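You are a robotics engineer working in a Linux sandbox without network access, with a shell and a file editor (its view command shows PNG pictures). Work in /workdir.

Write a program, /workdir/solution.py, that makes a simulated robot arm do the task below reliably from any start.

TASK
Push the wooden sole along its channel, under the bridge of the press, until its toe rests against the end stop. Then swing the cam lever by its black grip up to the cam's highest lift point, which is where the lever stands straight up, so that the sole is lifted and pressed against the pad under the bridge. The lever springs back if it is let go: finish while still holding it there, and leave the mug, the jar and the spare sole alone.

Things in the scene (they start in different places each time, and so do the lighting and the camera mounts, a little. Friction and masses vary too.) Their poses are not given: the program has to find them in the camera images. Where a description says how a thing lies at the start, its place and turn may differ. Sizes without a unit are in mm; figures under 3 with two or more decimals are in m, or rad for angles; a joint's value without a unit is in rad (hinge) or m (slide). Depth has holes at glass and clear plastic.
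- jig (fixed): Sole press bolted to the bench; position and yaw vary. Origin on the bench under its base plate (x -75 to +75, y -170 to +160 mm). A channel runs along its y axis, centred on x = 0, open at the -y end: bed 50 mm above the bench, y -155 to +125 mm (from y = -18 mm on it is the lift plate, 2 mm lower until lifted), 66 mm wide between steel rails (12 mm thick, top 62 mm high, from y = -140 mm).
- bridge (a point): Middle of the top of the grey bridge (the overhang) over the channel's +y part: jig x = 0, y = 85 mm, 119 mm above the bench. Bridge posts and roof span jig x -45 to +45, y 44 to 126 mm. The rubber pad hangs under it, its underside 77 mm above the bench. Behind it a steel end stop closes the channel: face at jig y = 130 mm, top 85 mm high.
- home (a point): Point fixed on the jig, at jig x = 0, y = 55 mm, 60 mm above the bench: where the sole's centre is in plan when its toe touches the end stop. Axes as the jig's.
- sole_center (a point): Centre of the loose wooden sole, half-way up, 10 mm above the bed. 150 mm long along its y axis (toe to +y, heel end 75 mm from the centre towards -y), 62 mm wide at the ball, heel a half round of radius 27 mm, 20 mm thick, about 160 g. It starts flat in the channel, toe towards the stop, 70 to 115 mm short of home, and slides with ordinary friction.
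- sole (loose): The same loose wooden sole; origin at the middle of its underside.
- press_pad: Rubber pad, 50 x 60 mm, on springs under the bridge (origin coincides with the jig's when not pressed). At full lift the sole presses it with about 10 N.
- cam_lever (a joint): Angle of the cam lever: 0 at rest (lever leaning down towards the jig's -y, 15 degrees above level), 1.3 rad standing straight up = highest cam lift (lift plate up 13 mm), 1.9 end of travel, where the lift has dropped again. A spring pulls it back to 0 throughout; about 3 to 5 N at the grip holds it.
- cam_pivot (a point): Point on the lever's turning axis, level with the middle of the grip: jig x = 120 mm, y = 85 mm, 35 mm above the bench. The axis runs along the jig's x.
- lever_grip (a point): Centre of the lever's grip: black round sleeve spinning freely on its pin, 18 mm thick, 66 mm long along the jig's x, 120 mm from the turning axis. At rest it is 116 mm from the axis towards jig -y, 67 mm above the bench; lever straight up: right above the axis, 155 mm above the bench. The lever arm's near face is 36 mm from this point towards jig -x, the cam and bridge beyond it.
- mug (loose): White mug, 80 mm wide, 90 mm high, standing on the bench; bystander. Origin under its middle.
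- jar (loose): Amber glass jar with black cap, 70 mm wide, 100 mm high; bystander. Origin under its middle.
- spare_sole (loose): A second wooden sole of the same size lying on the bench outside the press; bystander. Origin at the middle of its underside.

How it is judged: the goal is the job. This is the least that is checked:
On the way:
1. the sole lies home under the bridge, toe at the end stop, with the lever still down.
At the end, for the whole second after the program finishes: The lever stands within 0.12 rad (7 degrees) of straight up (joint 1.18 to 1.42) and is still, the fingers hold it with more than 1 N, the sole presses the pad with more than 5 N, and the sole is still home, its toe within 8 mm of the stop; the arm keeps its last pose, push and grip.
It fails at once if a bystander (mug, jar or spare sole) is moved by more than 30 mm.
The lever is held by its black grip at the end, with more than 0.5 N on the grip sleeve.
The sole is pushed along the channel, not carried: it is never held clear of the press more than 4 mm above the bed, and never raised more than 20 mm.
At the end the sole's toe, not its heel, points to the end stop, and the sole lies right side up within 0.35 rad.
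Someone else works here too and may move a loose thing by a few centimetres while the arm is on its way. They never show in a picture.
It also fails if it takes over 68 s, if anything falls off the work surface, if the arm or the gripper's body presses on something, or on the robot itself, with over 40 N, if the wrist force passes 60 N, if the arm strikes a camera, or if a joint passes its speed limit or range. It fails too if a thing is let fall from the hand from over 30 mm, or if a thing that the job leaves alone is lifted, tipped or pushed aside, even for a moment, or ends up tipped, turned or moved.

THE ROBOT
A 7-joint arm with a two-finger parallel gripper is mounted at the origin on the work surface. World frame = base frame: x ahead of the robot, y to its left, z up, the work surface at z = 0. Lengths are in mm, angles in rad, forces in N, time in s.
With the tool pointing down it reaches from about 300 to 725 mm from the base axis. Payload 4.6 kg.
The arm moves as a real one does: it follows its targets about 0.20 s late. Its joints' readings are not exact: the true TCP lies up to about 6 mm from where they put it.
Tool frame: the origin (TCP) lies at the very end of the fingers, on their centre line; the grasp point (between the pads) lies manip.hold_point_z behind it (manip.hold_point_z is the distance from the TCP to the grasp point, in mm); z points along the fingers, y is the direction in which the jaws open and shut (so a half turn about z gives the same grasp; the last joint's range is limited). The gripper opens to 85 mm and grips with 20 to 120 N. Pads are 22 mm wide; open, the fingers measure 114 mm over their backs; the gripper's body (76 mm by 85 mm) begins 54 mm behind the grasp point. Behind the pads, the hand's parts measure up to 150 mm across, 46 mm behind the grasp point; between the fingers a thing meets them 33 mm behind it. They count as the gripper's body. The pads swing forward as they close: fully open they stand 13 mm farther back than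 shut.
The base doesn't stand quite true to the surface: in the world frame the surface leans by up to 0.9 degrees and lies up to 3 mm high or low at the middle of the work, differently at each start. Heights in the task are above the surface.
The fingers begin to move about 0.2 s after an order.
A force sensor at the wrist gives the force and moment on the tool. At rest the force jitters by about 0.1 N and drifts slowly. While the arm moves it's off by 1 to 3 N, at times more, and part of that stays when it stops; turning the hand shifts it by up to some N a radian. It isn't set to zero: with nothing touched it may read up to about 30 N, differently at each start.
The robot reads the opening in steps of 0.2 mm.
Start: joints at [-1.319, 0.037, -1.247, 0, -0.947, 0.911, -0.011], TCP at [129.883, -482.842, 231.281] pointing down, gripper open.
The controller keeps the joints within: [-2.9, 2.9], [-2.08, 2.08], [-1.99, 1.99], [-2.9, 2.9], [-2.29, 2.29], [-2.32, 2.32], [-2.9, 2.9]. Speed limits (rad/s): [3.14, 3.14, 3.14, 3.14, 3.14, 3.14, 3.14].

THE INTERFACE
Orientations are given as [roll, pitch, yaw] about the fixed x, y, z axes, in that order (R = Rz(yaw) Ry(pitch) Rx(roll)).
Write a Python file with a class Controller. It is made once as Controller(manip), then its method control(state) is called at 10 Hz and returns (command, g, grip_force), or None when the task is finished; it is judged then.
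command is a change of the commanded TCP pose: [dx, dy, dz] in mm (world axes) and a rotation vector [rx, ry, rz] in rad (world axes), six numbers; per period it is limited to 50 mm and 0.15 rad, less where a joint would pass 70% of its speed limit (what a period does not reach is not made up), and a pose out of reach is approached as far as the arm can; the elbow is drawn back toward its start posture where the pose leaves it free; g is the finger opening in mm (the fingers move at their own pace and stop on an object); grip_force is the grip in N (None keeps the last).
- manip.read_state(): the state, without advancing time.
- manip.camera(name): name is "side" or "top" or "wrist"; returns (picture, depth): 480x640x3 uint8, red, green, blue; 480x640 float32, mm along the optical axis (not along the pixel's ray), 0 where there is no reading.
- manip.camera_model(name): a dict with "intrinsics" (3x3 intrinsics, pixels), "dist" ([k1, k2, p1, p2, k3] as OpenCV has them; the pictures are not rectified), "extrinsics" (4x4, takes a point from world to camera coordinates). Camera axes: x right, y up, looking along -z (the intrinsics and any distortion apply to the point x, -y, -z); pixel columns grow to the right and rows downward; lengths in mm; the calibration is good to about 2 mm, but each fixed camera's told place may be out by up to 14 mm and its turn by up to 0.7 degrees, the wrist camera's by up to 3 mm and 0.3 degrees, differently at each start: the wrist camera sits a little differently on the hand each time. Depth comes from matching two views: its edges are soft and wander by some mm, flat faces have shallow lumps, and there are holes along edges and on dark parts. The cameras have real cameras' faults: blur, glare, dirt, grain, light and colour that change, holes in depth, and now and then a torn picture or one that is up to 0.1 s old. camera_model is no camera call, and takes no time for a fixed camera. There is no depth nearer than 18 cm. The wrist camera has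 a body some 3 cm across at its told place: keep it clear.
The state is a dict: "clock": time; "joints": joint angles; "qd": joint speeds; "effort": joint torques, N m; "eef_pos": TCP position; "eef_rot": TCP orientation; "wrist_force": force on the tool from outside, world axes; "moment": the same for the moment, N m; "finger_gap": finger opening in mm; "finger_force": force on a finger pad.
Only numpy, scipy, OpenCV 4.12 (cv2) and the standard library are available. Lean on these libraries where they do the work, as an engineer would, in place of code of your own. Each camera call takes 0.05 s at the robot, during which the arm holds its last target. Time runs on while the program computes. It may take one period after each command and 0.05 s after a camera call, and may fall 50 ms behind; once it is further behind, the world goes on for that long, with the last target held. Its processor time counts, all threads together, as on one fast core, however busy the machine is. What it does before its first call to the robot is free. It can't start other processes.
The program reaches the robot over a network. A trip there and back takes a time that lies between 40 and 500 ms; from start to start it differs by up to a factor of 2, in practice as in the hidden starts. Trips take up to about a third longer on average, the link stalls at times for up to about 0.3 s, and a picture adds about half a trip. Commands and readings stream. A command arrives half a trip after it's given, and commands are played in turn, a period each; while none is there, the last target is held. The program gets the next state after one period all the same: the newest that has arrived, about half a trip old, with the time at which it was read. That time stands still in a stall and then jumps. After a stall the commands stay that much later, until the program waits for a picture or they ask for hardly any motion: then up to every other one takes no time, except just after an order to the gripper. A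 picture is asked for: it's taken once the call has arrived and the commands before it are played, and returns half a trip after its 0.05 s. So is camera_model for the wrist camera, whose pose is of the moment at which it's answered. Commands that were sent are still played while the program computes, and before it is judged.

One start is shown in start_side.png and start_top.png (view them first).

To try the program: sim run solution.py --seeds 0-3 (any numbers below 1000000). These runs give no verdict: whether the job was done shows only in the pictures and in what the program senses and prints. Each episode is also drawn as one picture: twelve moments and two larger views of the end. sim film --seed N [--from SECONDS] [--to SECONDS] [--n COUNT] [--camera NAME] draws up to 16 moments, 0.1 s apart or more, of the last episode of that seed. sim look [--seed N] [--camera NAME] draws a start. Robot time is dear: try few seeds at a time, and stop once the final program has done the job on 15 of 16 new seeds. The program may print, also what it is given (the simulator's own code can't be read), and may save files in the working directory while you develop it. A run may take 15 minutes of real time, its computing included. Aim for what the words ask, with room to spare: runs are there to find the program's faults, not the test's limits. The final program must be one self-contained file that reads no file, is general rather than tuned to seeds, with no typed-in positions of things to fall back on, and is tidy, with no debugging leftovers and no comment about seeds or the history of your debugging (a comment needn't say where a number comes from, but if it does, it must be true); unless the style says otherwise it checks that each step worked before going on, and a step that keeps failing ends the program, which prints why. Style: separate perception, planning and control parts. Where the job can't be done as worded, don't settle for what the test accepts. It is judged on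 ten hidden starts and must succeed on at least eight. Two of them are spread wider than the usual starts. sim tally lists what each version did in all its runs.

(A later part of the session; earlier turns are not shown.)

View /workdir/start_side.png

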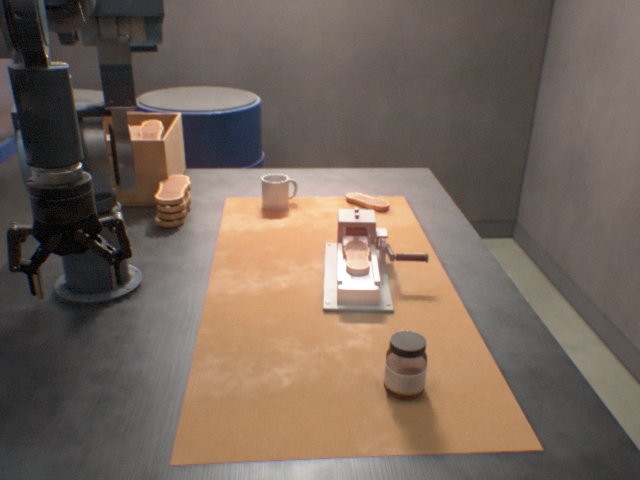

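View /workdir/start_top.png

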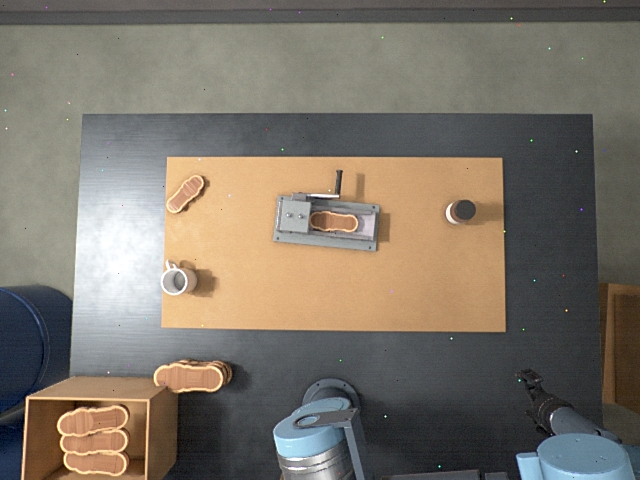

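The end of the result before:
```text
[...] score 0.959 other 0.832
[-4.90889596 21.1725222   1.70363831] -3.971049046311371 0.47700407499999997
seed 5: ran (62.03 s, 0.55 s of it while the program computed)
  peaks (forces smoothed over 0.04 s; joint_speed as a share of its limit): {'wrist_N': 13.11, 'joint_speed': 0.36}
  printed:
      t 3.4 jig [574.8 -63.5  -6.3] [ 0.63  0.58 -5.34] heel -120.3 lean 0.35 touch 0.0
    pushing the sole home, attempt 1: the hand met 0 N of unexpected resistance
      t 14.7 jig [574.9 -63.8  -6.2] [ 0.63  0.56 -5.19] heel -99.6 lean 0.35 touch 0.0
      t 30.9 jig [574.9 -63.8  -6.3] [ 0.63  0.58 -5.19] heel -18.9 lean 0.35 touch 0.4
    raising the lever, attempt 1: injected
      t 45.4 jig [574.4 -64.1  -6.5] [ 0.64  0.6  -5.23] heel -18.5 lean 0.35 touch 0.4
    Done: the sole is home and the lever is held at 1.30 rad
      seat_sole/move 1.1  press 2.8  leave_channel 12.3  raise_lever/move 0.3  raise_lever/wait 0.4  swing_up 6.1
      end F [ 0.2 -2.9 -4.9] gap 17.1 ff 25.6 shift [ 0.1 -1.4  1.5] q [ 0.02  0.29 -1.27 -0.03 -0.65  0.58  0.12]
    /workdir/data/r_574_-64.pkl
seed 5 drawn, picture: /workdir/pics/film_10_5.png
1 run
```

```bash
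cd /workdir; cat solution.py; awk 'length>120' solution.py; python3 -m pyflakes solution.py
```

```text
"""Push a wooden sole home in a press, then raise the press's cam lever and hold it upright.

Perception finds the press and the sole in depth pictures, planning turns the press's frame into
tool poses, and control streams those poses to the arm and checks each step.
Lengths are in mm, angles in rad, forces in N and times in s.
"""
from collections import deque
from dataclasses import dataclass

import cv2
import numpy as np
from scipy.optimize import least_squares
from scipy.spatial.transform import Rotation

# The press in its own frame. Boxes are (x from, x to, y from, y to, z from, z to), lowest first.
JIG_BOXES = np.array([
    (-75, 75, -170, 160, 0, 10),      # base plate
    (-45, 45, -18, 125, 0, 48),       # lift plate
    (-45, 45, -155, -18, 0, 50),      # bed
    (33, 45, -140, 44, 0, 62),        # rail
    (-45, -33, -140, 44, 0, 62),      # rail
    (87, 160, -40, -22, 62, 73),      # grip at rest, with its end cap
    (-45, 45, 44, 126, 48, 119),      # bridge
], np.float32)
# Spaces whose content is not modelled.
UNMODELLED_BOXES = np.array([
    (-31, 31, -200, 50, 50, 72),      # the sole, anywhere in the channel
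    (49, 88, -46, 115, 12, 80),       # cam and lever arm
], np.float32)
BED_Z = 50.0
BRIDGE_Y = 44.0
HEEL_HOME_Y = -20.0
HEEL_RADIUS = 27.0
SOLE_THICKNESS = 20.0
PIVOT = np.array([120.0, 85.0, 35.0])
LEVER_LENGTH = 120.0
LEVER_UPRIGHT = 1.3
GRIP_THICKNESS = 18.0

PERIOD = 0.1
PAD_WIDTH = 22.0
MAX_OPENING = 85.0


class StepFailed(Exception):
    """A step did not have the effect it should have had."""


# ---------------------------------------------------------------------------------- perception

@dataclass
class Frame:
    """Pose of the jig in the world."""
    origin: np.ndarray
    rotation: Rotation

    def to_world(self, points):
        return self.rotation.apply(points) + self.origin

    def to_local(self, points):
        return self.rotation.apply(points - self.origin, inverse=True)

    def moved(self, dx, dy, yaw):
        """This frame after a shift and a turn in its own plane."""
        return Frame(self.to_world([dx, dy, 0.0]), self.rotation * Rotation.from_euler("z", yaw))


class Scan:
    """A depth picture as world rays from the camera's eye: a pixel's point is eye + depth * ray."""

    def __init__(self, depth, model, stride):
        self.depth = depth[::stride, ::stride]
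        self.valid = self.depth > 0
        if self.valid.mean() < 0.2:
            raise StepFailed("the picture has hardly any depth readings")
        rows, cols = stride * np.indices(self.depth.shape, np.float32)
        pixels = np.stack([cols, rows], axis=-1).reshape(-1, 1, 2)
        flat = cv2.undistortPoints(pixels, model["intrinsics"], model["dist"]).reshape(-1, 2)
        to_world = np.linalg.inv(model["extrinsics"])
        rays = np.c_[flat[:, 0], -flat[:, 1], -np.ones(len(flat))] @ to_world[:3, :3].T
        self.eye = to_world[:3, 3]
        self.rays = rays.reshape(*self.depth.shape, 3)
        self.points = self.eye + self.rays[self.valid] * self.depth[self.valid, None]


def bench_plane(points):
    """Coefficients (a, b, c) of the dominant, nearly level plane z = a x + b y + c."""
    design = np.c_[points[:, :2], np.ones(len(points))]
    plane = np.array([0.0, 0.0, np.median(points[:, 2])])
    for band in (25, 12, 7, 5):
        near = np.abs(points[:, 2] - design @ plane) < band
        plane = np.linalg.lstsq(design[near], points[near, 2], rcond=None)[0]
    return plane


def jig_heights(x, y):
    """Height of the press over points of its own plan, with a sole in it and the lever down."""
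    heights = np.zeros(x.shape, np.float32)
    for x0, x1, y0, y1, _, top in JIG_BOXES:
        heights[(x > x0) & (x < x1) & (y > y0) & (y < y1)] = top
    heights[(np.abs(x) < HEEL_RADIUS) & (y > -110) & (y < BRIDGE_Y)] = BED_Z + SOLE_THICKNESS
    return heights


def find_jig(points):
    """Rough pose of the press: its height template matched over the bench at every yaw."""
    cell, half = 6.0, 34
    limits = np.array([(150.0, 870.0), (-600.0, 600.0)])
    inside = np.all((points[:, :2] > limits[:, 0]) & (points[:, :2] < limits[:, 1]), axis=1)
    points = points[inside & (np.abs(points[:, 2] - 60) < 120)]
    if len(points) < 1000:
        raise StepFailed("the top camera does not see the bench")
    plane = bench_plane(points[::7])
    above = points[:, 2] - points[:, :2] @ plane[:2] - plane[2]
    bins = np.round(np.ptp(limits, axis=1) / cell).astype(int)
    total, count = (cv2.GaussianBlur(np.histogramdd(points[:, :2], bins, limits, weights=w)[0], (0, 0), 1)
                    for w in (above, None))
    height_map = np.pad(total / (count + 1e-3), half).astype(np.float32)

    gx, gy = np.mgrid[-half:half + 1, -half:half + 1] * cell
    matches = []
    for yaw in np.radians(np.arange(-180, 180, 4)):
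        c, s = np.cos(yaw), np.sin(yaw)
        template = cv2.GaussianBlur(jig_heights(c * gx + s * gy, c * gy - s * gx), (0, 0), 1)
        near = cv2.dilate((template > 2).astype(np.float32), np.ones((5, 5)))
        product = cv2.matchTemplate(height_map, template, cv2.TM_CCORR)
        energy = cv2.matchTemplate(height_map ** 2, near, cv2.TM_CCORR)
        # Normalised over the press's own footprint only, so that things beside it do not count.
        scores = product / np.sqrt(np.maximum(energy, 1e4)) / np.linalg.norm(template)
        _, score, _, (col, row) = cv2.minMaxLoc(scores)
        matches.append((score, row, col, yaw))
    score, row, col, yaw = max(matches)
    if score < 0.8:
        raise StepFailed(f"nothing on the bench looks like the press (best match {score:.2f})")
    xy = limits[:, 0] + (np.array([row, col]) + 0.5) * cell
    return Frame(np.r_[xy, 0.0], Rotation.from_euler("z", yaw))


def box_depth(eye, rays, boxes):
    """Depth at which each ray (3 x n) first meets one of the boxes; infinite where it meets none."""
    depth = np.full(rays.shape[1], np.inf, np.float32)
    inverse = 1 / np.where(rays == 0, np.float32(1e-9), rays)
    for box in boxes:
        low, high = ((corner - eye)[:, None] * inverse for corner in (box[0::2], box[1::2]))
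        enter, leave = np.minimum(low, high).max(axis=0), np.maximum(low, high).min(axis=0)
        depth = np.where(enter < leave, np.minimum(depth, enter), depth)
    return depth


def render(eye, rays, jig):
    """Depths that these world rays (n x 3) would read of the bench and the press at this pose."""
    eye = jig.to_local(eye).astype(np.float32)
    rays = (jig.rotation.as_matrix().T @ rays.T).astype(np.float32)
    return np.minimum(-eye[2] / rays[2], box_depth(eye, rays, JIG_BOXES))


def stand_on_bench(jig, points):
    """The same place and yaw, with the height and tilt of the bench among these points."""
    x, y, z = jig.to_local(points).T
    bench = points[(np.abs(x) < 260) & (np.abs(y) < 320) & (z < 30) & ((np.abs(x) > 100) | (np.abs(y) > 195))]
    if len(bench) < 1000:
        raise StepFailed("the wrist camera does not see the bench round the press")
    a, b, c = bench_plane(bench[::4])
    rotation, _ = Rotation.align_vectors([[-a, -b, 1.0], jig.rotation.apply([1.0, 0.0, 0.0])],
                                         [[0.0, 0.0, 1.0], [1.0, 0.0, 0.0]], weights=[np.inf, 1.0])
    x, y, _ = jig.origin
    return Frame(np.array([x, y, a * x + b * y + c]), rotation)


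def align_jig(scan, jig, blur):
    """Slide and turn the press until its rendered depths match the scan.

    The difference is blurred, so soft and wandering depth edges do not bias the result.
    Returns the new pose and the share of the press's pixels that agree with it.
    """
    eye = jig.to_local(scan.eye)
    rays = jig.rotation.as_matrix().T @ scan.rays.reshape(-1, 3).T
    surroundings = [np.array([-110, 185, -205, 195, 0, 75]), np.array([-75, 75, 15, 155, 0, 119])]
    used = np.isfinite(box_depth(eye, rays, surroundings))
    used &= box_depth(eye, rays, UNMODELLED_BOXES) >= box_depth(eye, rays, JIG_BOXES)
    used = used.reshape(scan.valid.shape) & scan.valid
    if used.sum() < 2000:
        raise StepFailed("the wrist camera does not see the press")
    rays, depth = scan.rays[used], scan.depth[used]
    unit = np.array([1.0, 1.0, 0.007])

    def residual(step):
        difference = np.zeros(used.shape, np.float32)
        difference[used] = np.clip(depth - render(scan.eye, rays, jig.moved(*step * unit)), -130, 130)
        return cv2.GaussianBlur(difference, (0, 0), blur)[used][::3].astype(float)

    def jacobian(step):
        return np.column_stack([(residual(step + d) - residual(step - d)) / 3 for d in 1.5 * np.eye(3)])

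    fit = least_squares(residual, np.zeros(3), jacobian, loss="soft_l1", f_scale=5.0, x_scale=10.0, max_nfev=5)
    jig = jig.moved(*fit.x * unit)
    expected = render(scan.eye, rays, jig)
    raised = jig.to_local(scan.eye + rays * expected[:, None])[:, 2] > 5
    return jig, np.mean(np.abs(depth - expected)[raised] < 6)


def refine_jig(scan, jig):
    """Exact pose of the press, from a close view and a rough pose."""
    jig = stand_on_bench(jig, scan.points)
    for blur in (6.0, 2.0):
        jig, agreement = align_jig(scan, jig, blur)
    if agreement < 0.55:
        raise StepFailed(f"the close view does not fit the press (only {agreement:.0%} of it does)")
    return jig


def find_heel(points, jig):
    """Jig y of the sole's heel end: where the middle of the channel steps up by a sole's thickness."""
    x, y, z = jig.to_local(points).T
    strip = (np.abs(x) < 10) & (y > -220) & (y < BRIDGE_Y - 5) & (z < BED_Z + SOLE_THICKNESS + 8)
    order = np.argsort(y[strip])
    y, high = y[strip][order], z[strip][order] > BED_Z + SOLE_THICKNESS / 2
    if high.sum() < 25:
        raise StepFailed("no sole is to be seen in the channel")
    edge = np.argmin(np.cumsum(np.where(high, 1, -1)))
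    return y[edge]


# ------------------------------------------------------------------------------------ planning

@dataclass
class Pose:
    """A TCP pose in the world."""
    position: np.ndarray
    rotation: Rotation


class Plan:
    """The tool poses for one pose of the press."""
    PUSH_Z = BED_Z + 8.0
    TRAVEL_Z = 170.0
    EASY_REACH = 650.0
    MAX_LEAN = 0.35

    def __init__(self, jig, hold_point_z):
        self.jig = jig
        self.hold_point_z = hold_point_z
        self.along_channel = jig.rotation.apply([0.0, 1.0, 0.0])
        reach = max(np.linalg.norm(jig.to_world(self.grip_centre(angle))[:2]) for angle in (0.0, LEVER_UPRIGHT))
        self.lean = np.clip((reach - self.EASY_REACH) / 250.0, 0.0, self.MAX_LEAN)

    def pose(self, point, turn=0.0, lean=0.0):
        """Tool down at a jig point; unturned, its jaws open along the channel. It can lean to point outwards."""
        return Pose(self.jig.to_world(point), self.jig.rotation * Rotation.from_euler("xyz", [np.pi, -lean, turn]))

    def view(self):
        """The wrist camera sees the whole press, clear of the open fingers."""
        return self.pose([0.0, -30.0, 245.0])

    def pusher(self, front_y, z=PUSH_Z):
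        """Shut fingers, their leading side at front_y; the hand's narrow side faces the bridge."""
        return self.pose([0.0, front_y - PAD_WIDTH / 2, z], turn=-np.pi / 2)

    @staticmethod
    def push_start(heel_y):
        """Where to come down: over the base plate, with room for a sole that is moved back meanwhile."""
        return min(heel_y - 15.0, max(heel_y - 55.0, JIG_BOXES[0, 2]))

    def pusher_front(self, position):
        return self.jig.to_local(position)[1] + PAD_WIDTH / 2

    @staticmethod
    def spoke(angle):
        """Unit vector from the lever's axis to its grip, in the jig's frame."""
        short = LEVER_UPRIGHT - angle
        return np.array([0.0, -np.sin(short), np.cos(short)])

    def grip_centre(self, angle):
        return PIVOT + LEVER_LENGTH * self.spoke(angle)

    def holding(self, angle, above=0.0):
        """Grasp point on the grip. The sleeve spins freely, so the hand need not turn with the lever."""
        pose = self.pose(self.grip_centre(angle) + [0.0, 0.0, above], lean=self.lean)
        return Pose(pose.position + pose.rotation.apply([0.0, 0.0, self.hold_point_z]), pose.rotation)

    def lever_angle(self, position):
        """Angle of the lever when the TCP that holds it is at this position."""
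        hand_offset = self.holding(0.0).position - self.jig.to_world(self.grip_centre(0.0))
        _, y, z = self.jig.to_local(position - hand_offset) - PIVOT
        return LEVER_UPRIGHT + np.arctan2(y, z)

    def swing_direction(self, angle):
        return self.jig.rotation.apply(self.spoke(angle + np.pi / 2))


# ------------------------------------------------------------------------------------- control

def ease(duration):
    """Fractions of the way, one per period, of a move that starts and ends at rest."""
    t = np.linspace(0.0, 1.0, max(3, int(np.ceil(duration / PERIOD))) + 1)[1:]
    return t * t * (3 - 2 * t)


class Arm:
    """Keeps the commanded pose and the latest readings. Motions are generators, one command per period."""

    def __init__(self, state):
        self.history = deque(maxlen=3)
        self.update(state)
        self.target = self.pose
        self.opening = MAX_OPENING
        self.grip_force = 20.0
        self.force_zero = state["wrist_force"]

    def update(self, state):
        self.state = state
        self.pose = Pose(np.array(state["eef_pos"]), Rotation.from_euler("xyz", state["eef_rot"]))
        if not self.history or state["clock"] > self.history[-1]["clock"]:
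            self.history.append(state)

    @property
    def force(self):
        return self.state["wrist_force"] - self.force_zero

    def zero_force(self):
        self.force_zero = np.mean([state["wrist_force"] for state in self.history], axis=0)

    def steady(self, key, tolerance):
        """Whether a reading stayed within the tolerance over the last few fresh states."""
        values = [state[key] for state in self.history]
        return len(values) == self.history.maxlen and np.max(np.ptp(values, axis=0)) < tolerance

    def step_to(self, pose):
        command = np.r_[pose.position - self.target.position, (pose.rotation * self.target.rotation.inv()).as_rotvec()]
        self.target = pose
        return command

    def shift(self, offset):
        return self.step_to(Pose(self.target.position + offset, self.target.rotation))

    def wait_until(self, condition, timeout):
        for _ in range(int(timeout / PERIOD)):
            if condition():
                return True
            yield np.zeros(6)
        return False

    def move(self, goal, speed=300.0, turn_speed=1.2, force_limit=np.inf):
        """Straight move with the given peak speeds."""
        start = self.target
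        travel = goal.position - start.position
        turn = (goal.rotation * start.rotation.inv()).as_rotvec()
        for part in ease(1.5 * max(np.linalg.norm(travel) / speed, np.linalg.norm(turn) / turn_speed)):
            yield from self.guard(force_limit)
            yield self.step_to(Pose(start.position + part * travel, Rotation.from_rotvec(part * turn) * start.rotation))

    def overloaded(self, force_limit):
        """Whether the force passed the limit in two readings running, or twice the limit in the last."""
        loads = [np.linalg.norm(state["wrist_force"] - self.force_zero) for state in self.history]
        return min(loads[-2:]) > force_limit or loads[-1] > 2 * force_limit

    def guard(self, force_limit):
        """On too much force, take the target back to where the arm is and give up the step."""
        if self.overloaded(force_limit):
            load = np.linalg.norm(self.force)
            yield self.shift(self.pose.position - self.target.position)
            raise StepFailed(f"the hand met {load:.0f} N of unexpected resistance")

    def settle(self, force_limit=np.inf):
        """Wait until the arm rests at its target."""
        def miss():
            return np.linalg.norm(self.pose.position - self.target.position)

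        def done():
            return (miss() < 2.5 and self.steady("eef_pos", 0.5)) or self.overloaded(force_limit)

        arrived = yield from self.wait_until(done, 4.0)
        yield from self.guard(force_limit)
        if not arrived:
            distance, self.target = miss(), self.pose
            raise StepFailed(f"the arm stopped {distance:.0f} mm from its target")

    def press(self, direction, force, max_travel):
        """Creep along a direction until something pushes back with this force.

        The target is never far ahead of the last reading, which bounds the force whatever the link's delay.
        """
        step, max_lead = 0.6, 2.2
        start = self.target.position
        for _ in range(int(18.0 / PERIOD)):
            if -self.force @ direction > force:
                return
            if (self.target.position - start) @ direction > max_travel:
                break
            lead = (self.target.position - self.pose.position) @ direction
            yield self.shift(direction * np.clip(max_lead - lead, 0.0, step))
        raise StepFailed("the hand did not meet the resistance it was feeling for")


class LeverFollower:
    """Carries the held grip along its arc, and lets the arc's centre give way to the real lever.

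    The arm is stiff, so a millimetre off the arc makes some ten newtons. Across the swing the centre is
    drawn to where the lever keeps the hand, and yields to the force; the first keeps the second stable
    under the link's delay.
    """
    FOLLOW = 0.4      # share of the position error, per period
    COMPLY = 0.015    # mm per N, per period
    MAX_SHIFT = 12.0

    def __init__(self, arm, plan):
        self.arm = arm
        self.plan = plan
        self.centre_shift = np.zeros(3)
        self.target_angle = 0.0

    @property
    def angle(self):
        return self.plan.lever_angle(self.arm.pose.position - self.centre_shift)

    def gripping(self):
        state = self.arm.state
        return abs(state["finger_gap"] - GRIP_THICKNESS) < 4.0 and state["finger_force"] > 5.0

    def step_to(self, target_angle):
        angle, force = self.angle, self.arm.force
        along = self.plan.swing_direction(angle)
        off_arc = self.arm.pose.position - self.centre_shift - self.plan.holding(angle).position
        change = self.FOLLOW * off_arc + self.COMPLY * (force - (force @ along) * along)
        self.centre_shift = np.clip(self.centre_shift + change, -self.MAX_SHIFT, self.MAX_SHIFT)
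        self.target_angle = target_angle
        pose = self.plan.holding(target_angle)
        return self.arm.step_to(Pose(pose.position + self.centre_shift, pose.rotation))

    def dwell(self, duration):
        for _ in range(int(duration / PERIOD)):
            yield self.step_to(self.target_angle)

    def check_hold(self):
        if not self.gripping():
            raise StepFailed(f"the grip is not between the fingers (gap {self.arm.state['finger_gap']:.0f} mm)")
        if self.arm.overloaded(30.0):
            raise StepFailed(f"the lever resists with {np.linalg.norm(self.arm.force):.0f} N")

    def swing_up(self):
        for part in ease(7.0):
            self.check_hold()
            yield self.step_to(part * LEVER_UPRIGHT)

    def swing_down(self):
        start = self.angle
        for part in ease(3.0 * start):
            yield self.step_to((1 - part) * start)


class Controller:
    """Runs the job step by step, checking each step and repeating one that failed."""
    ATTEMPTS = 3
    TIME_LIMIT = 66.0
    HOME_TOLERANCE = 6.0    # of the heel's place as seen
    STOP_WINDOW = 10.0      # either side of the end stop's place as seen

    def __init__(self, manip):
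        self.manip = manip
        self.arm = None
        self.plan = None
        self.lever = None
        self.heel_y = None
        self.touch_offset = 0.0
        self.job = self.run()

    def control(self, state):
        if self.arm is None:
            self.arm = Arm(state)
        self.arm.update(state)
        try:
            if state["clock"] > self.TIME_LIMIT:
                raise StepFailed("out of time")
            command = next(self.job, None)
        except StepFailed as failure:
            print(f"Giving up: {failure}")
            return None
        return None if command is None else (command, self.arm.opening, self.arm.grip_force)

    def run(self):
        yield from self.attempt("finding the press", self.locate)
        yield from self.attempt("measuring the press", self.survey)
        yield from self.attempt("pushing the sole home", self.seat_sole, self.leave_channel)
        yield from self.attempt("raising the lever", self.raise_lever, self.leave_lever)
        print(f"Done: the sole is home and the lever is held at {self.lever.angle:.2f} rad")

    def attempt(self, name, step, recover=None):
        for number in range(1, self.ATTEMPTS + 1):
            try:
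                return (yield from step())
            except StepFailed as failure:
                print(f"{name}, attempt {number}: {failure}")
            if recover:
                yield from recover()
        raise StepFailed(f"{name} failed {self.ATTEMPTS} times")

    def scan(self, camera, stride):
        _, depth = self.manip.camera(camera)
        return Scan(depth, self.manip.camera_model(camera), stride)

    def locate(self):
        yield np.zeros(6)
        self.plan = Plan(find_jig(self.scan("top", 1).points), self.manip.hold_point_z)

    def survey(self):
        """Measure the press and the sole with the wrist camera."""
        self.arm.opening = MAX_OPENING
        yield from self.arm.move(self.plan.view(), speed=450.0)
        yield from self.arm.settle()
        scan = self.scan("wrist", 2)
        self.plan = Plan(refine_jig(scan, self.plan.jig), self.manip.hold_point_z)
        self.heel_y = find_heel(scan.points, self.plan.jig)

    def seat_sole(self):
        """Push the heel with shut fingers until the end stop is felt, then confirm it by sight."""
        arm, plan = self.arm, self.plan
        start_y = plan.push_start(self.heel_y)
        arm.opening = 0.0
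        yield from arm.move(plan.pusher(start_y, plan.TRAVEL_Z))
        yield from arm.move(plan.pusher(start_y, plan.PUSH_Z + 25.0), speed=200.0)
        yield from arm.settle()
        arm.zero_force()
        yield from arm.move(plan.pusher(start_y), speed=40.0, force_limit=12.0)
        yield from arm.move(plan.pusher(HEEL_HOME_Y - self.STOP_WINDOW), speed=55.0, force_limit=12.0)
        yield from arm.settle(force_limit=12.0)
        arm.zero_force()
        yield from arm.press(plan.along_channel, 6.0, 2 * self.STOP_WINDOW)
        self.touch_offset = plan.pusher_front(arm.pose.position) - HEEL_HOME_Y
        yield from self.leave_channel()
        if not self.sole_is_home():
            raise StepFailed(f"the sole is {HEEL_HOME_Y - self.heel_y:.0f} mm short of home")

    def sole_is_home(self):
        return abs(self.heel_y - HEEL_HOME_Y) < self.HOME_TOLERANCE

    def leave_channel(self):
        """Back off the heel, rise and look again."""
        arm, plan = self.arm, self.plan
        height = plan.jig.to_local(arm.target.position)[2]
        if height < plan.TRAVEL_Z:
            back_y = plan.pusher_front(arm.target.position) - 10.0
            yield from arm.move(plan.pusher(back_y, height), speed=50.0)
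            yield from arm.move(plan.pusher(back_y, plan.TRAVEL_Z), speed=200.0)
        yield from self.attempt("measuring the press", self.survey)

    def raise_lever(self):
        """Take the grip from above and swing it upright."""
        arm = self.arm
        # Where the end stop was felt tells how far the hand is from where the wrist camera puts it.
        plan = Plan(self.plan.jig.moved(0.0, self.touch_offset, 0.0), self.manip.hold_point_z)
        lever = self.lever = LeverFollower(arm, plan)
        arm.opening = 55.0
        yield from arm.move(plan.holding(0.0, above=110.0))
        yield from arm.move(plan.holding(0.0, above=38.0), speed=200.0)
        yield from arm.settle()
        arm.zero_force()
        yield from arm.move(plan.holding(0.0), speed=50.0, force_limit=12.0)
        yield from arm.settle(force_limit=12.0)
        arm.zero_force()
        arm.opening = 0.0
        yield from arm.wait_until(lever.gripping, 3.0)
        lever.check_hold()
        yield from lever.dwell(0.5)
        yield from lever.swing_up()
        yield from lever.dwell(1.5)
        still = yield from arm.wait_until(lambda: arm.steady("eef_pos", 0.2), 3.0)
        lever.check_hold()
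        if not still or abs(lever.angle - LEVER_UPRIGHT) > 0.05:
            raise StepFailed(f"the lever did not come to rest upright (it is at {lever.angle:.2f} rad)")

    def leave_lever(self):
        """Lower the lever if it is held, let go, rise, and see to the sole again."""
        arm = self.arm
        if self.lever.gripping():
            yield from self.lever.swing_down()
        arm.opening = 55.0
        yield from arm.wait_until(lambda: arm.state["finger_gap"] > 45.0, 3.0)
        rise = max(0.0, Plan.TRAVEL_Z - arm.target.position[2])
        yield from arm.move(Pose(arm.target.position + [0.0, 0.0, rise], arm.target.rotation), speed=200.0)
        yield from self.attempt("measuring the press", self.survey)
        if not self.sole_is_home():
            yield from self.attempt("pushing the sole home", self.seat_sole, self.leave_channel)
```

```bash
cd /workdir; sim run solution.py --seeds 100-107
```

```text
seed 100: ran (33.37 s, 0.44 s of it while the program computed)
  peaks (forces smoothed over 0.04 s; joint_speed as a share of its limit): {'wrist_N': 11.49, 'joint_speed': 0.36}
  printed:
    Done: the sole is home and the lever is held at 1.30 rad
seed 101: ran (35.77 s, 0.4 s of it while the program computed)
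  peaks (forces smoothed over 0.04 s; joint_speed as a share of its limit): {'wrist_N': 13.06, 'joint_speed': 0.36}
  printed:
    Done: the sole is home and the lever is held at 1.30 rad
seed 102: ran (34.59 s, 0.4 s of it while the program computed)
  peaks (forces smoothed over 0.04 s; joint_speed as a share of its limit): {'wrist_N': 13.28, 'joint_speed': 0.36}
  printed:
    Done: the sole is home and the lever is held at 1.30 rad
seed 103: ran (35.38 s, 0.42 s of it while the program computed)
  peaks (forces smoothed over 0.04 s; joint_speed as a share of its limit): {'wrist_N': 12.61, 'joint_speed': 0.36}
  printed:
    Done: the sole is home and the lever is held at 1.30 rad
seed 104: ran (34.95 s, 0.4 s of it while the program computed)
  peaks (forces smoothed over 0.04 s; joint_speed as a share of its limit): {'wrist_N': 12.7, 'joint_speed': 0.36}
  printed:
    Done: the sole is home and the lever is held at 1.30 rad
seed 105: ran (35.63 s, 0.44 s of it while the program computed)
  peaks (forces smoothed over 0.04 s; joint_speed as a share of its limit): {'wrist_N': 14.81, 'joint_speed': 0.36}
  printed:
    Done: the sole is home and the lever is held at 1.30 rad
seed 106: ran (34.21 s, 0.39 s of it while the program computed)
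  peaks (forces smoothed over 0.04 s; joint_speed as a share of its limit): {'wrist_N': 12.99, 'joint_speed': 0.36}
  printed:
    Done: the sole is home and the lever is held at 1.30 rad
seed 107: ran (35.08 s, 0.38 s of it while the program computed)
  peaks (forces smoothed over 0.04 s; joint_speed as a share of its limit): {'wrist_N': 19.36, 'joint_speed': 0.36}
  printed:
    Done: the sole is home and the lever is held at 1.29 rad
seed 100 drawn, picture: /workdir/pics/film_18_100.png
seed 101 drawn, picture: /workdir/pics/film_18_101.png
seed 102 drawn, picture: /workdir/pics/film_18_102.png
seed 103 drawn, picture: /workdir/pics/film_18_103.png
seed 104 drawn, picture: /workdir/pics/film_18_104.png
seed 105 drawn, picture: /workdir/pics/film_18_105.png
seed 106 drawn, picture: /workdir/pics/film_18_106.png
seed 107 drawn, picture: /workdir/pics/film_18_107.png
8 run
```

```bash
cd /workdir; sim run solution.py --seeds 108-115; sim film --seed 107 --from 34.5 --n 1 --camera side; python3 -c "
import cv2,glob,os
f=max(glob.glob('pics/*'),key=os.path.getmtime);print(f,cv2.imread(f).shape)"
```

```text
seed 108: ran (34.53 s, 0.38 s of it while the program computed)
  peaks (forces smoothed over 0.04 s; joint_speed as a share of its limit): {'wrist_N': 12.1, 'joint_speed': 0.36}
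  printed:
    Done: the sole is home and the lever is held at 1.30 rad
seed 109: ran (36.54 s, 0.36 s of it while the program computed)
  peaks (forces smoothed over 0.04 s; joint_speed as a share of its limit): {'wrist_N': 12.0, 'joint_speed': 0.37}
  printed:
    Done: the sole is home and the lever is held at 1.30 rad
seed 110: ran (33.52 s, 0.37 s of it while the program computed)
  peaks (forces smoothed over 0.04 s; joint_speed as a share of its limit): {'wrist_N': 11.08, 'joint_speed': 0.36}
  printed:
    Done: the sole is home and the lever is held at 1.30 rad
seed 111: ran (35.28 s, 0.38 s of it while the program computed)
  peaks (forces smoothed over 0.04 s; joint_speed as a share of its limit): {'wrist_N': 18.52, 'joint_speed': 0.36}
  printed:
    Done: the sole is home and the lever is held at 1.29 rad
seed 112: ran (35.32 s, 0.44 s of it while the program computed)
  peaks (forces smoothed over 0.04 s; joint_speed as a share of its limit): {'wrist_N': 12.21, 'joint_speed': 0.36}
  printed:
    Done: the sole is home and the lever is held at 1.30 rad
seed 113: ran (35.12 s, 0.39 s of it while the program computed)
  peaks (forces smoothed over 0.04 s; joint_speed as a share of its limit): {'wrist_N': 13.75, 'joint_speed': 0.36}
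  printed:
    Done: the sole is home and the lever is held at 1.30 rad
seed 114: ran (33.87 s, 0.4 s of it while the program computed)
  peaks (forces smoothed over 0.04 s; joint_speed as a share of its limit): {'wrist_N': 12.21, 'joint_speed': 0.36}
  printed:
    Done: the sole is home and the lever is held at 1.30 rad
seed 115: ran (35.05 s, 0.42 s of it while the program computed)
  peaks (forces smoothed over 0.04 s; joint_speed as a share of its limit): {'wrist_N': 11.24, 'joint_speed': 0.41}
  printed:
    Done: the sole is home and the lever is held at 1.30 rad
seed 108 drawn, picture: /workdir/pics/film_26_108.png
seed 109 drawn, picture: /workdir/pics/film_26_109.png
seed 110 drawn, picture: /workdir/pics/film_26_110.png
seed 111 drawn, picture: /workdir/pics/film_26_111.png
seed 112 drawn, picture: /workdir/pics/film_26_112.png
seed 113 drawn, picture: /workdir/pics/film_26_113.png
seed 114 drawn, picture: /workdir/pics/film_26_114.png
seed 115 drawn, picture: /workdir/pics/film_26_115.png
8 run
picture: /workdir/pics/part_0_107.png
pics/part_0_107.png (450, 1200, 3)
```

```bash
cd /workdir; for s in $(seq 100 115); do sim film --seed $s --from 33 --n 1 --camera side >/dev/null; done; python3 -c "
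import cv2,glob,os,numpy as np
T=[];U=[]
for s in range(100,116):
    im=cv2.imread(max(glob.glob(f'pics/part_*_{s}.png'),key=os.path.getmtime))[:,:600]
    t=cv2.resize(im[90:360,210:480],(480,480),interpolation=cv2.INTER_CUBIC);cv2.putText(t,str(s),(5,25),0,.8,(0,255,0),2);T.append(t)
    f=cv2.imread(glob.glob(f'pics/film_*_{s}.png')[0]);U.append(np.hstack([f[:225,:300],f[450:675,900:],cv2.resize(f[675:,:600],(300,225))]))
cv2.imwrite('m.png',np.vstack([np.hstack(T[i:i+4]) for i in range(0,16,4)]))
cv2.imwrite('m2.png',np.vstack([np.hstack(U[i:i+2]) for i in range(0,16,2)]))"; sim tally
```

View /workdir/m.png

View /workdir/m2.png

```text
version 1, probe0.py: 2 runs, on seeds 1-2; peak wrist force 0 N, highest fall 0 mm, largest shift of a thing to be left alone 0 mm
version 2, probe1.py: 3 runs, on seeds 1-3; peak wrist force 1 N, highest fall 0 mm, largest shift of a thing to be left alone 0 mm
version 3, dbg.py: 1 runs, on seeds 1; peak wrist force 36 N, highest fall 0 mm, largest shift of a thing to be left alone 0 mm
version 4, dbg.py: 3 runs, on seeds 2-4; peak wrist force 15 N, highest fall 0 mm, largest shift of a thing to be left alone 0 mm
version 5, inj.py: 1 runs, on seeds 5; peak wrist force 13 N, highest fall 0 mm, largest shift of a thing to be left alone 0 mm
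version 6, solution.py as it stands: 16 runs, on seeds 100-115; peak wrist force 19 N, highest fall 0 mm, largest shift of a thing to be left alone 0 mm
```

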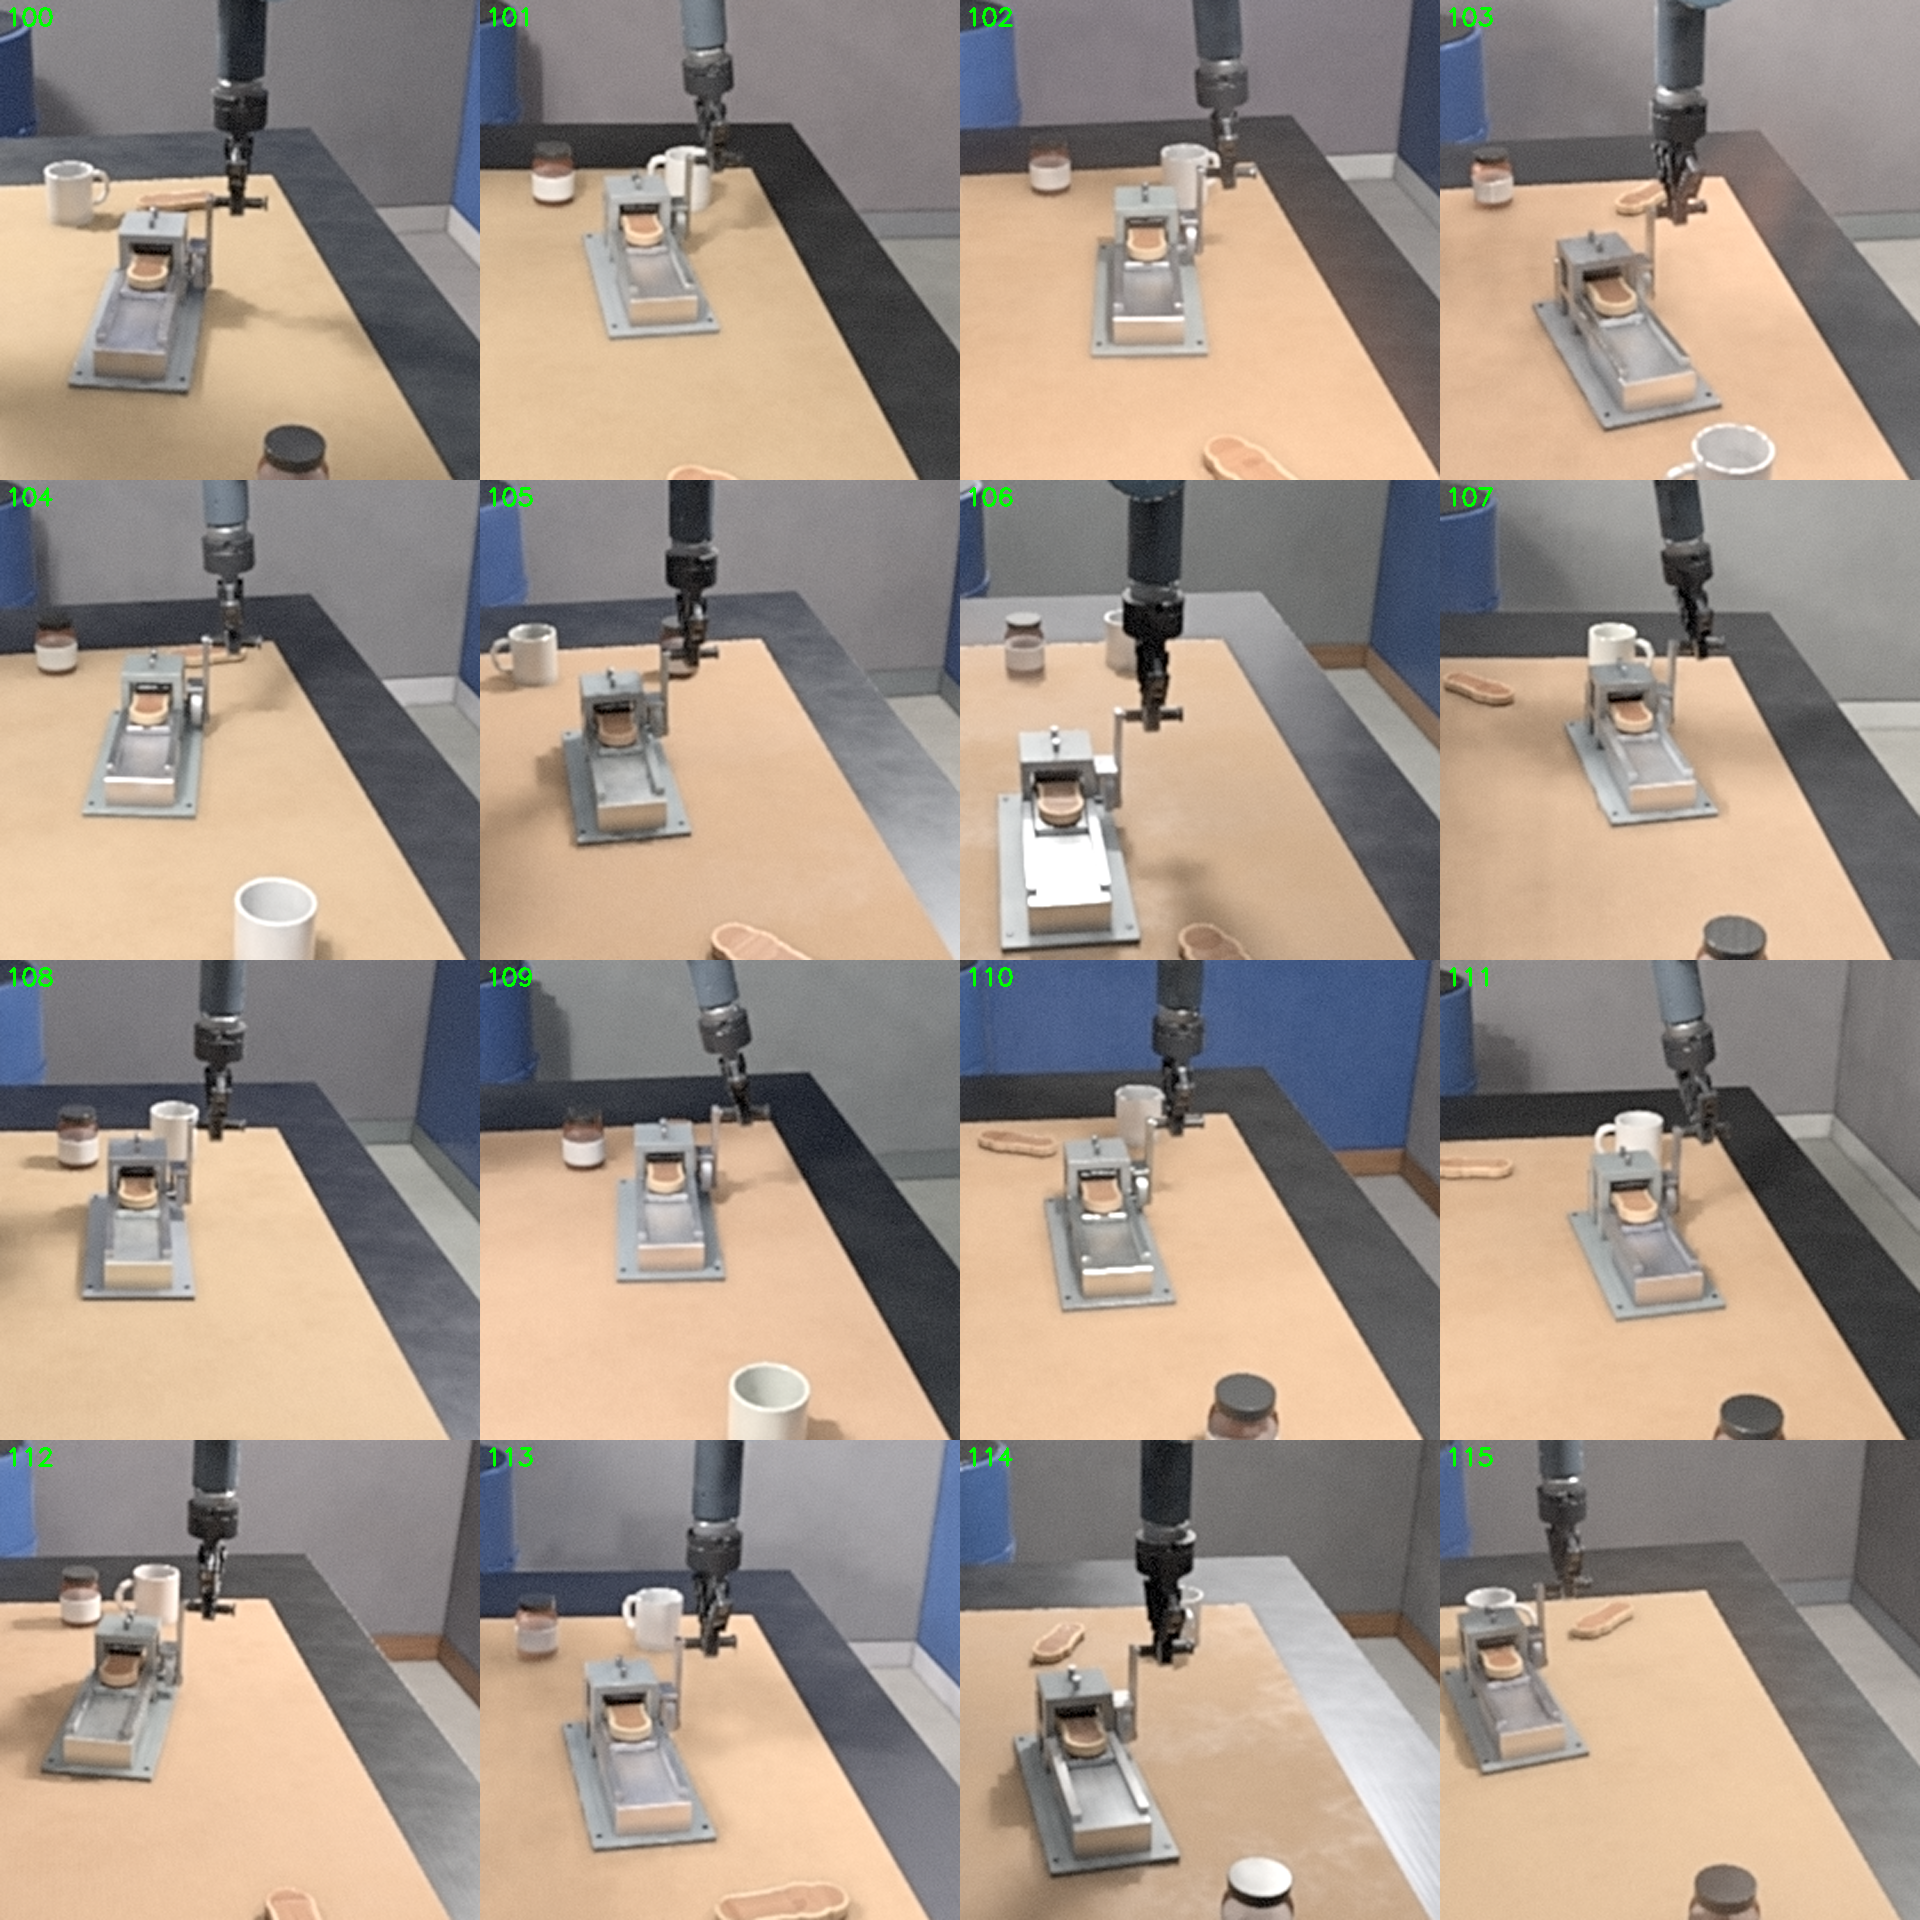

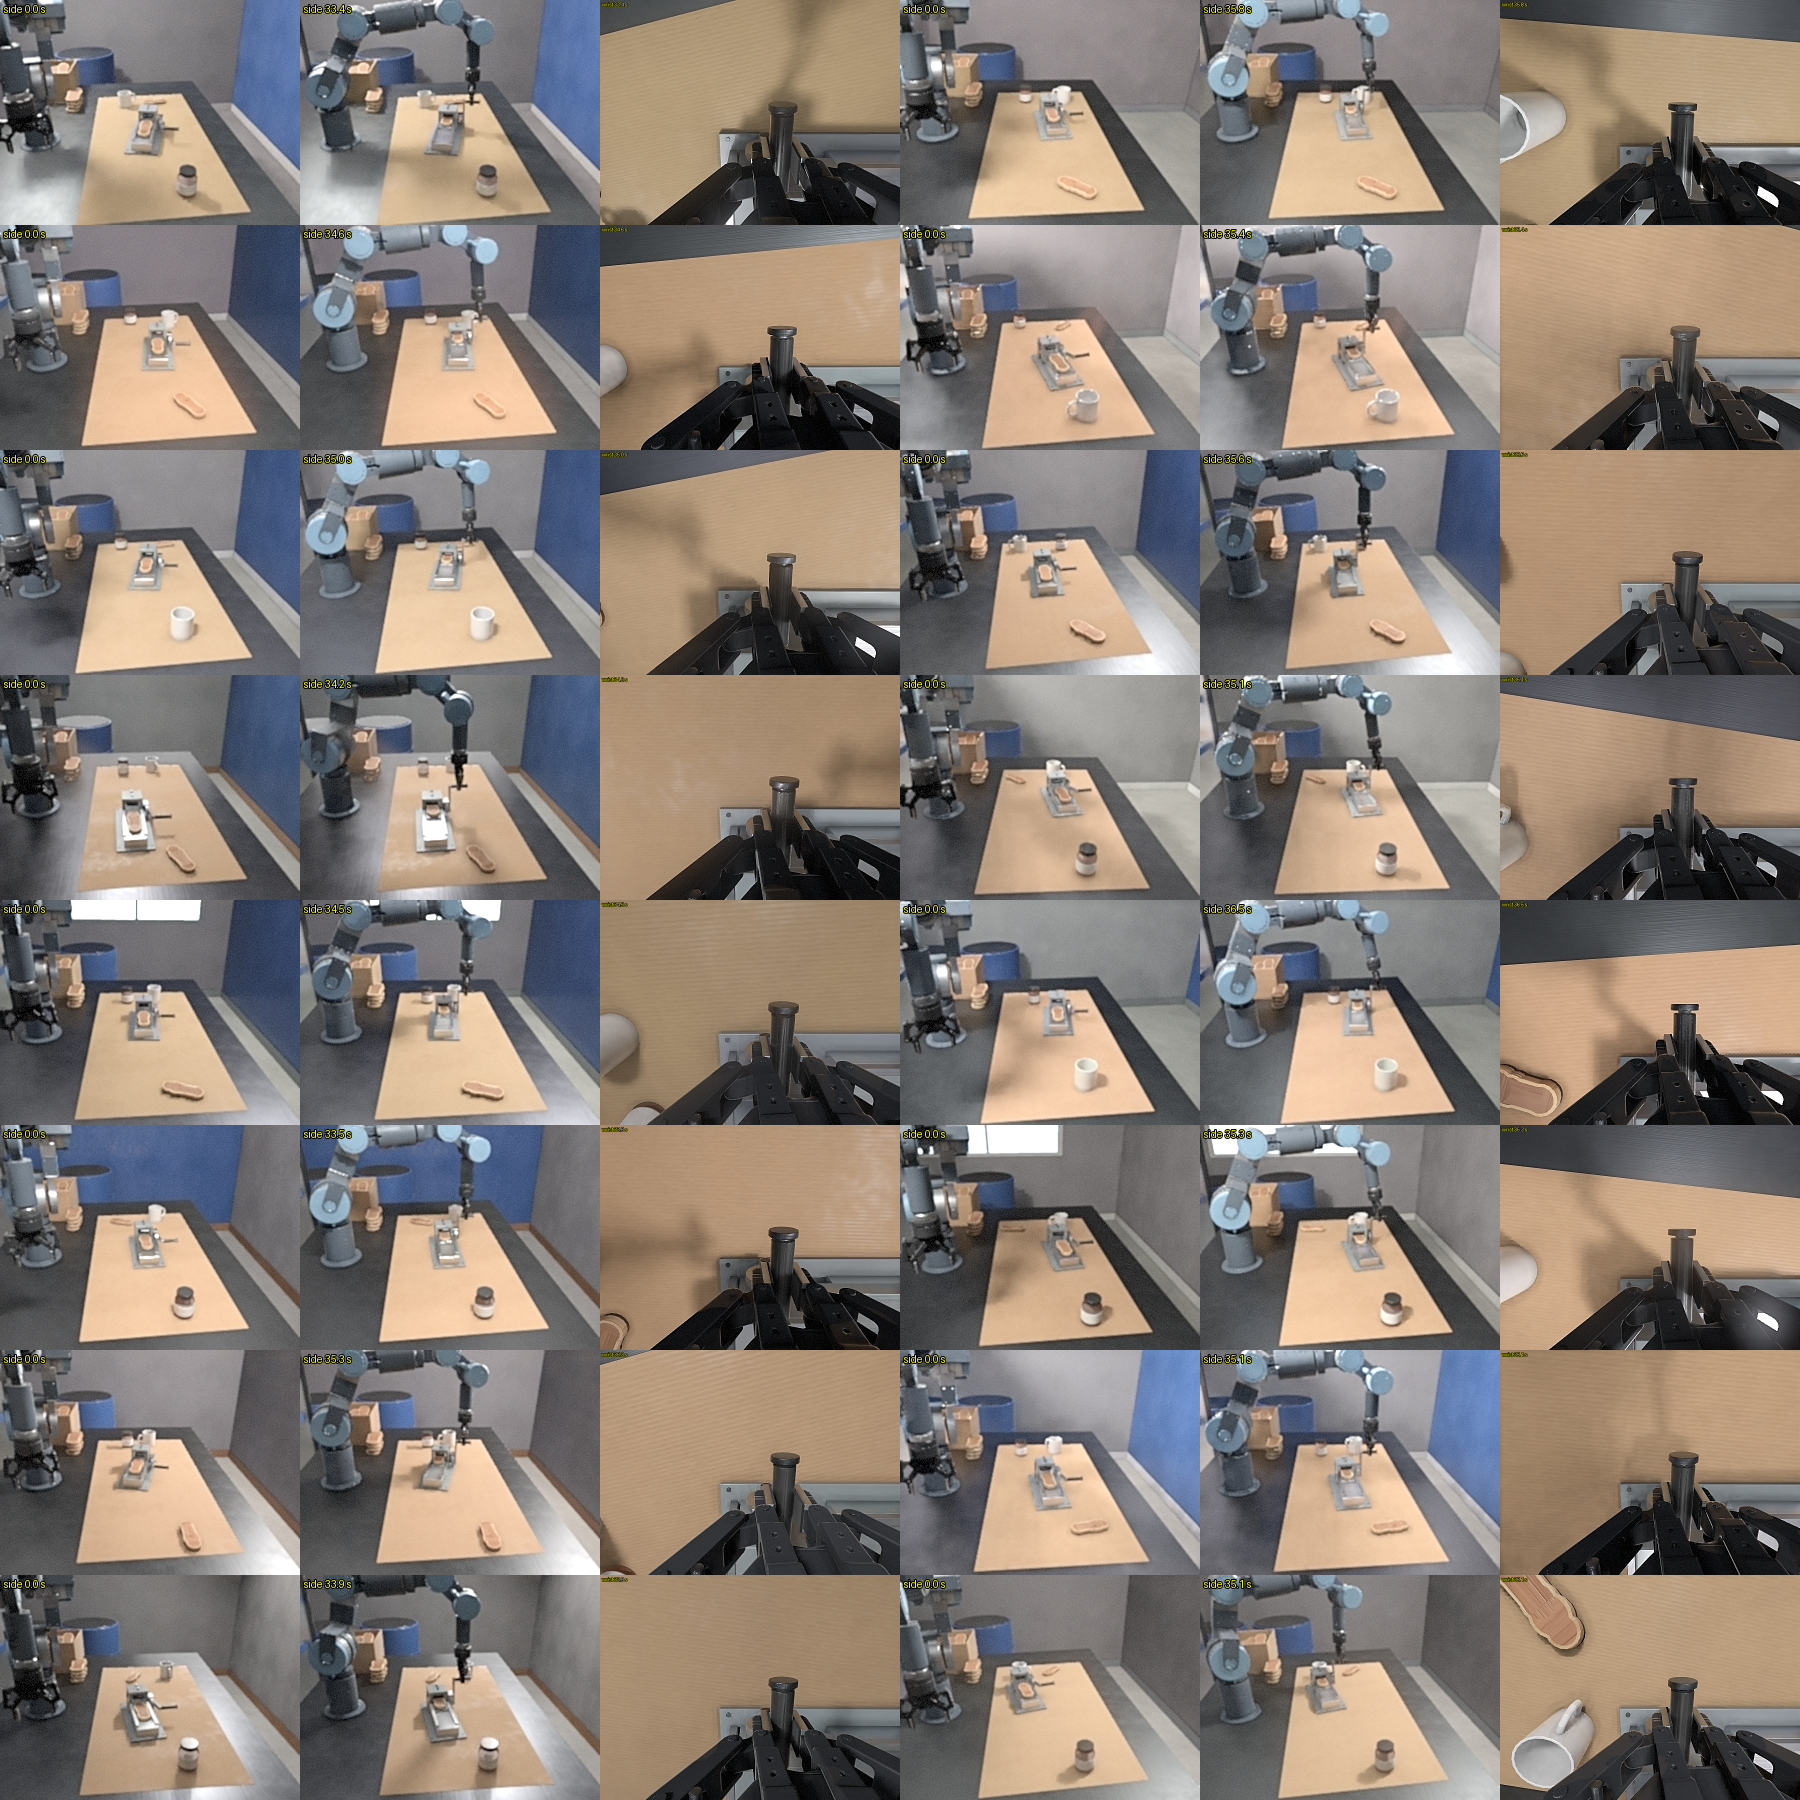

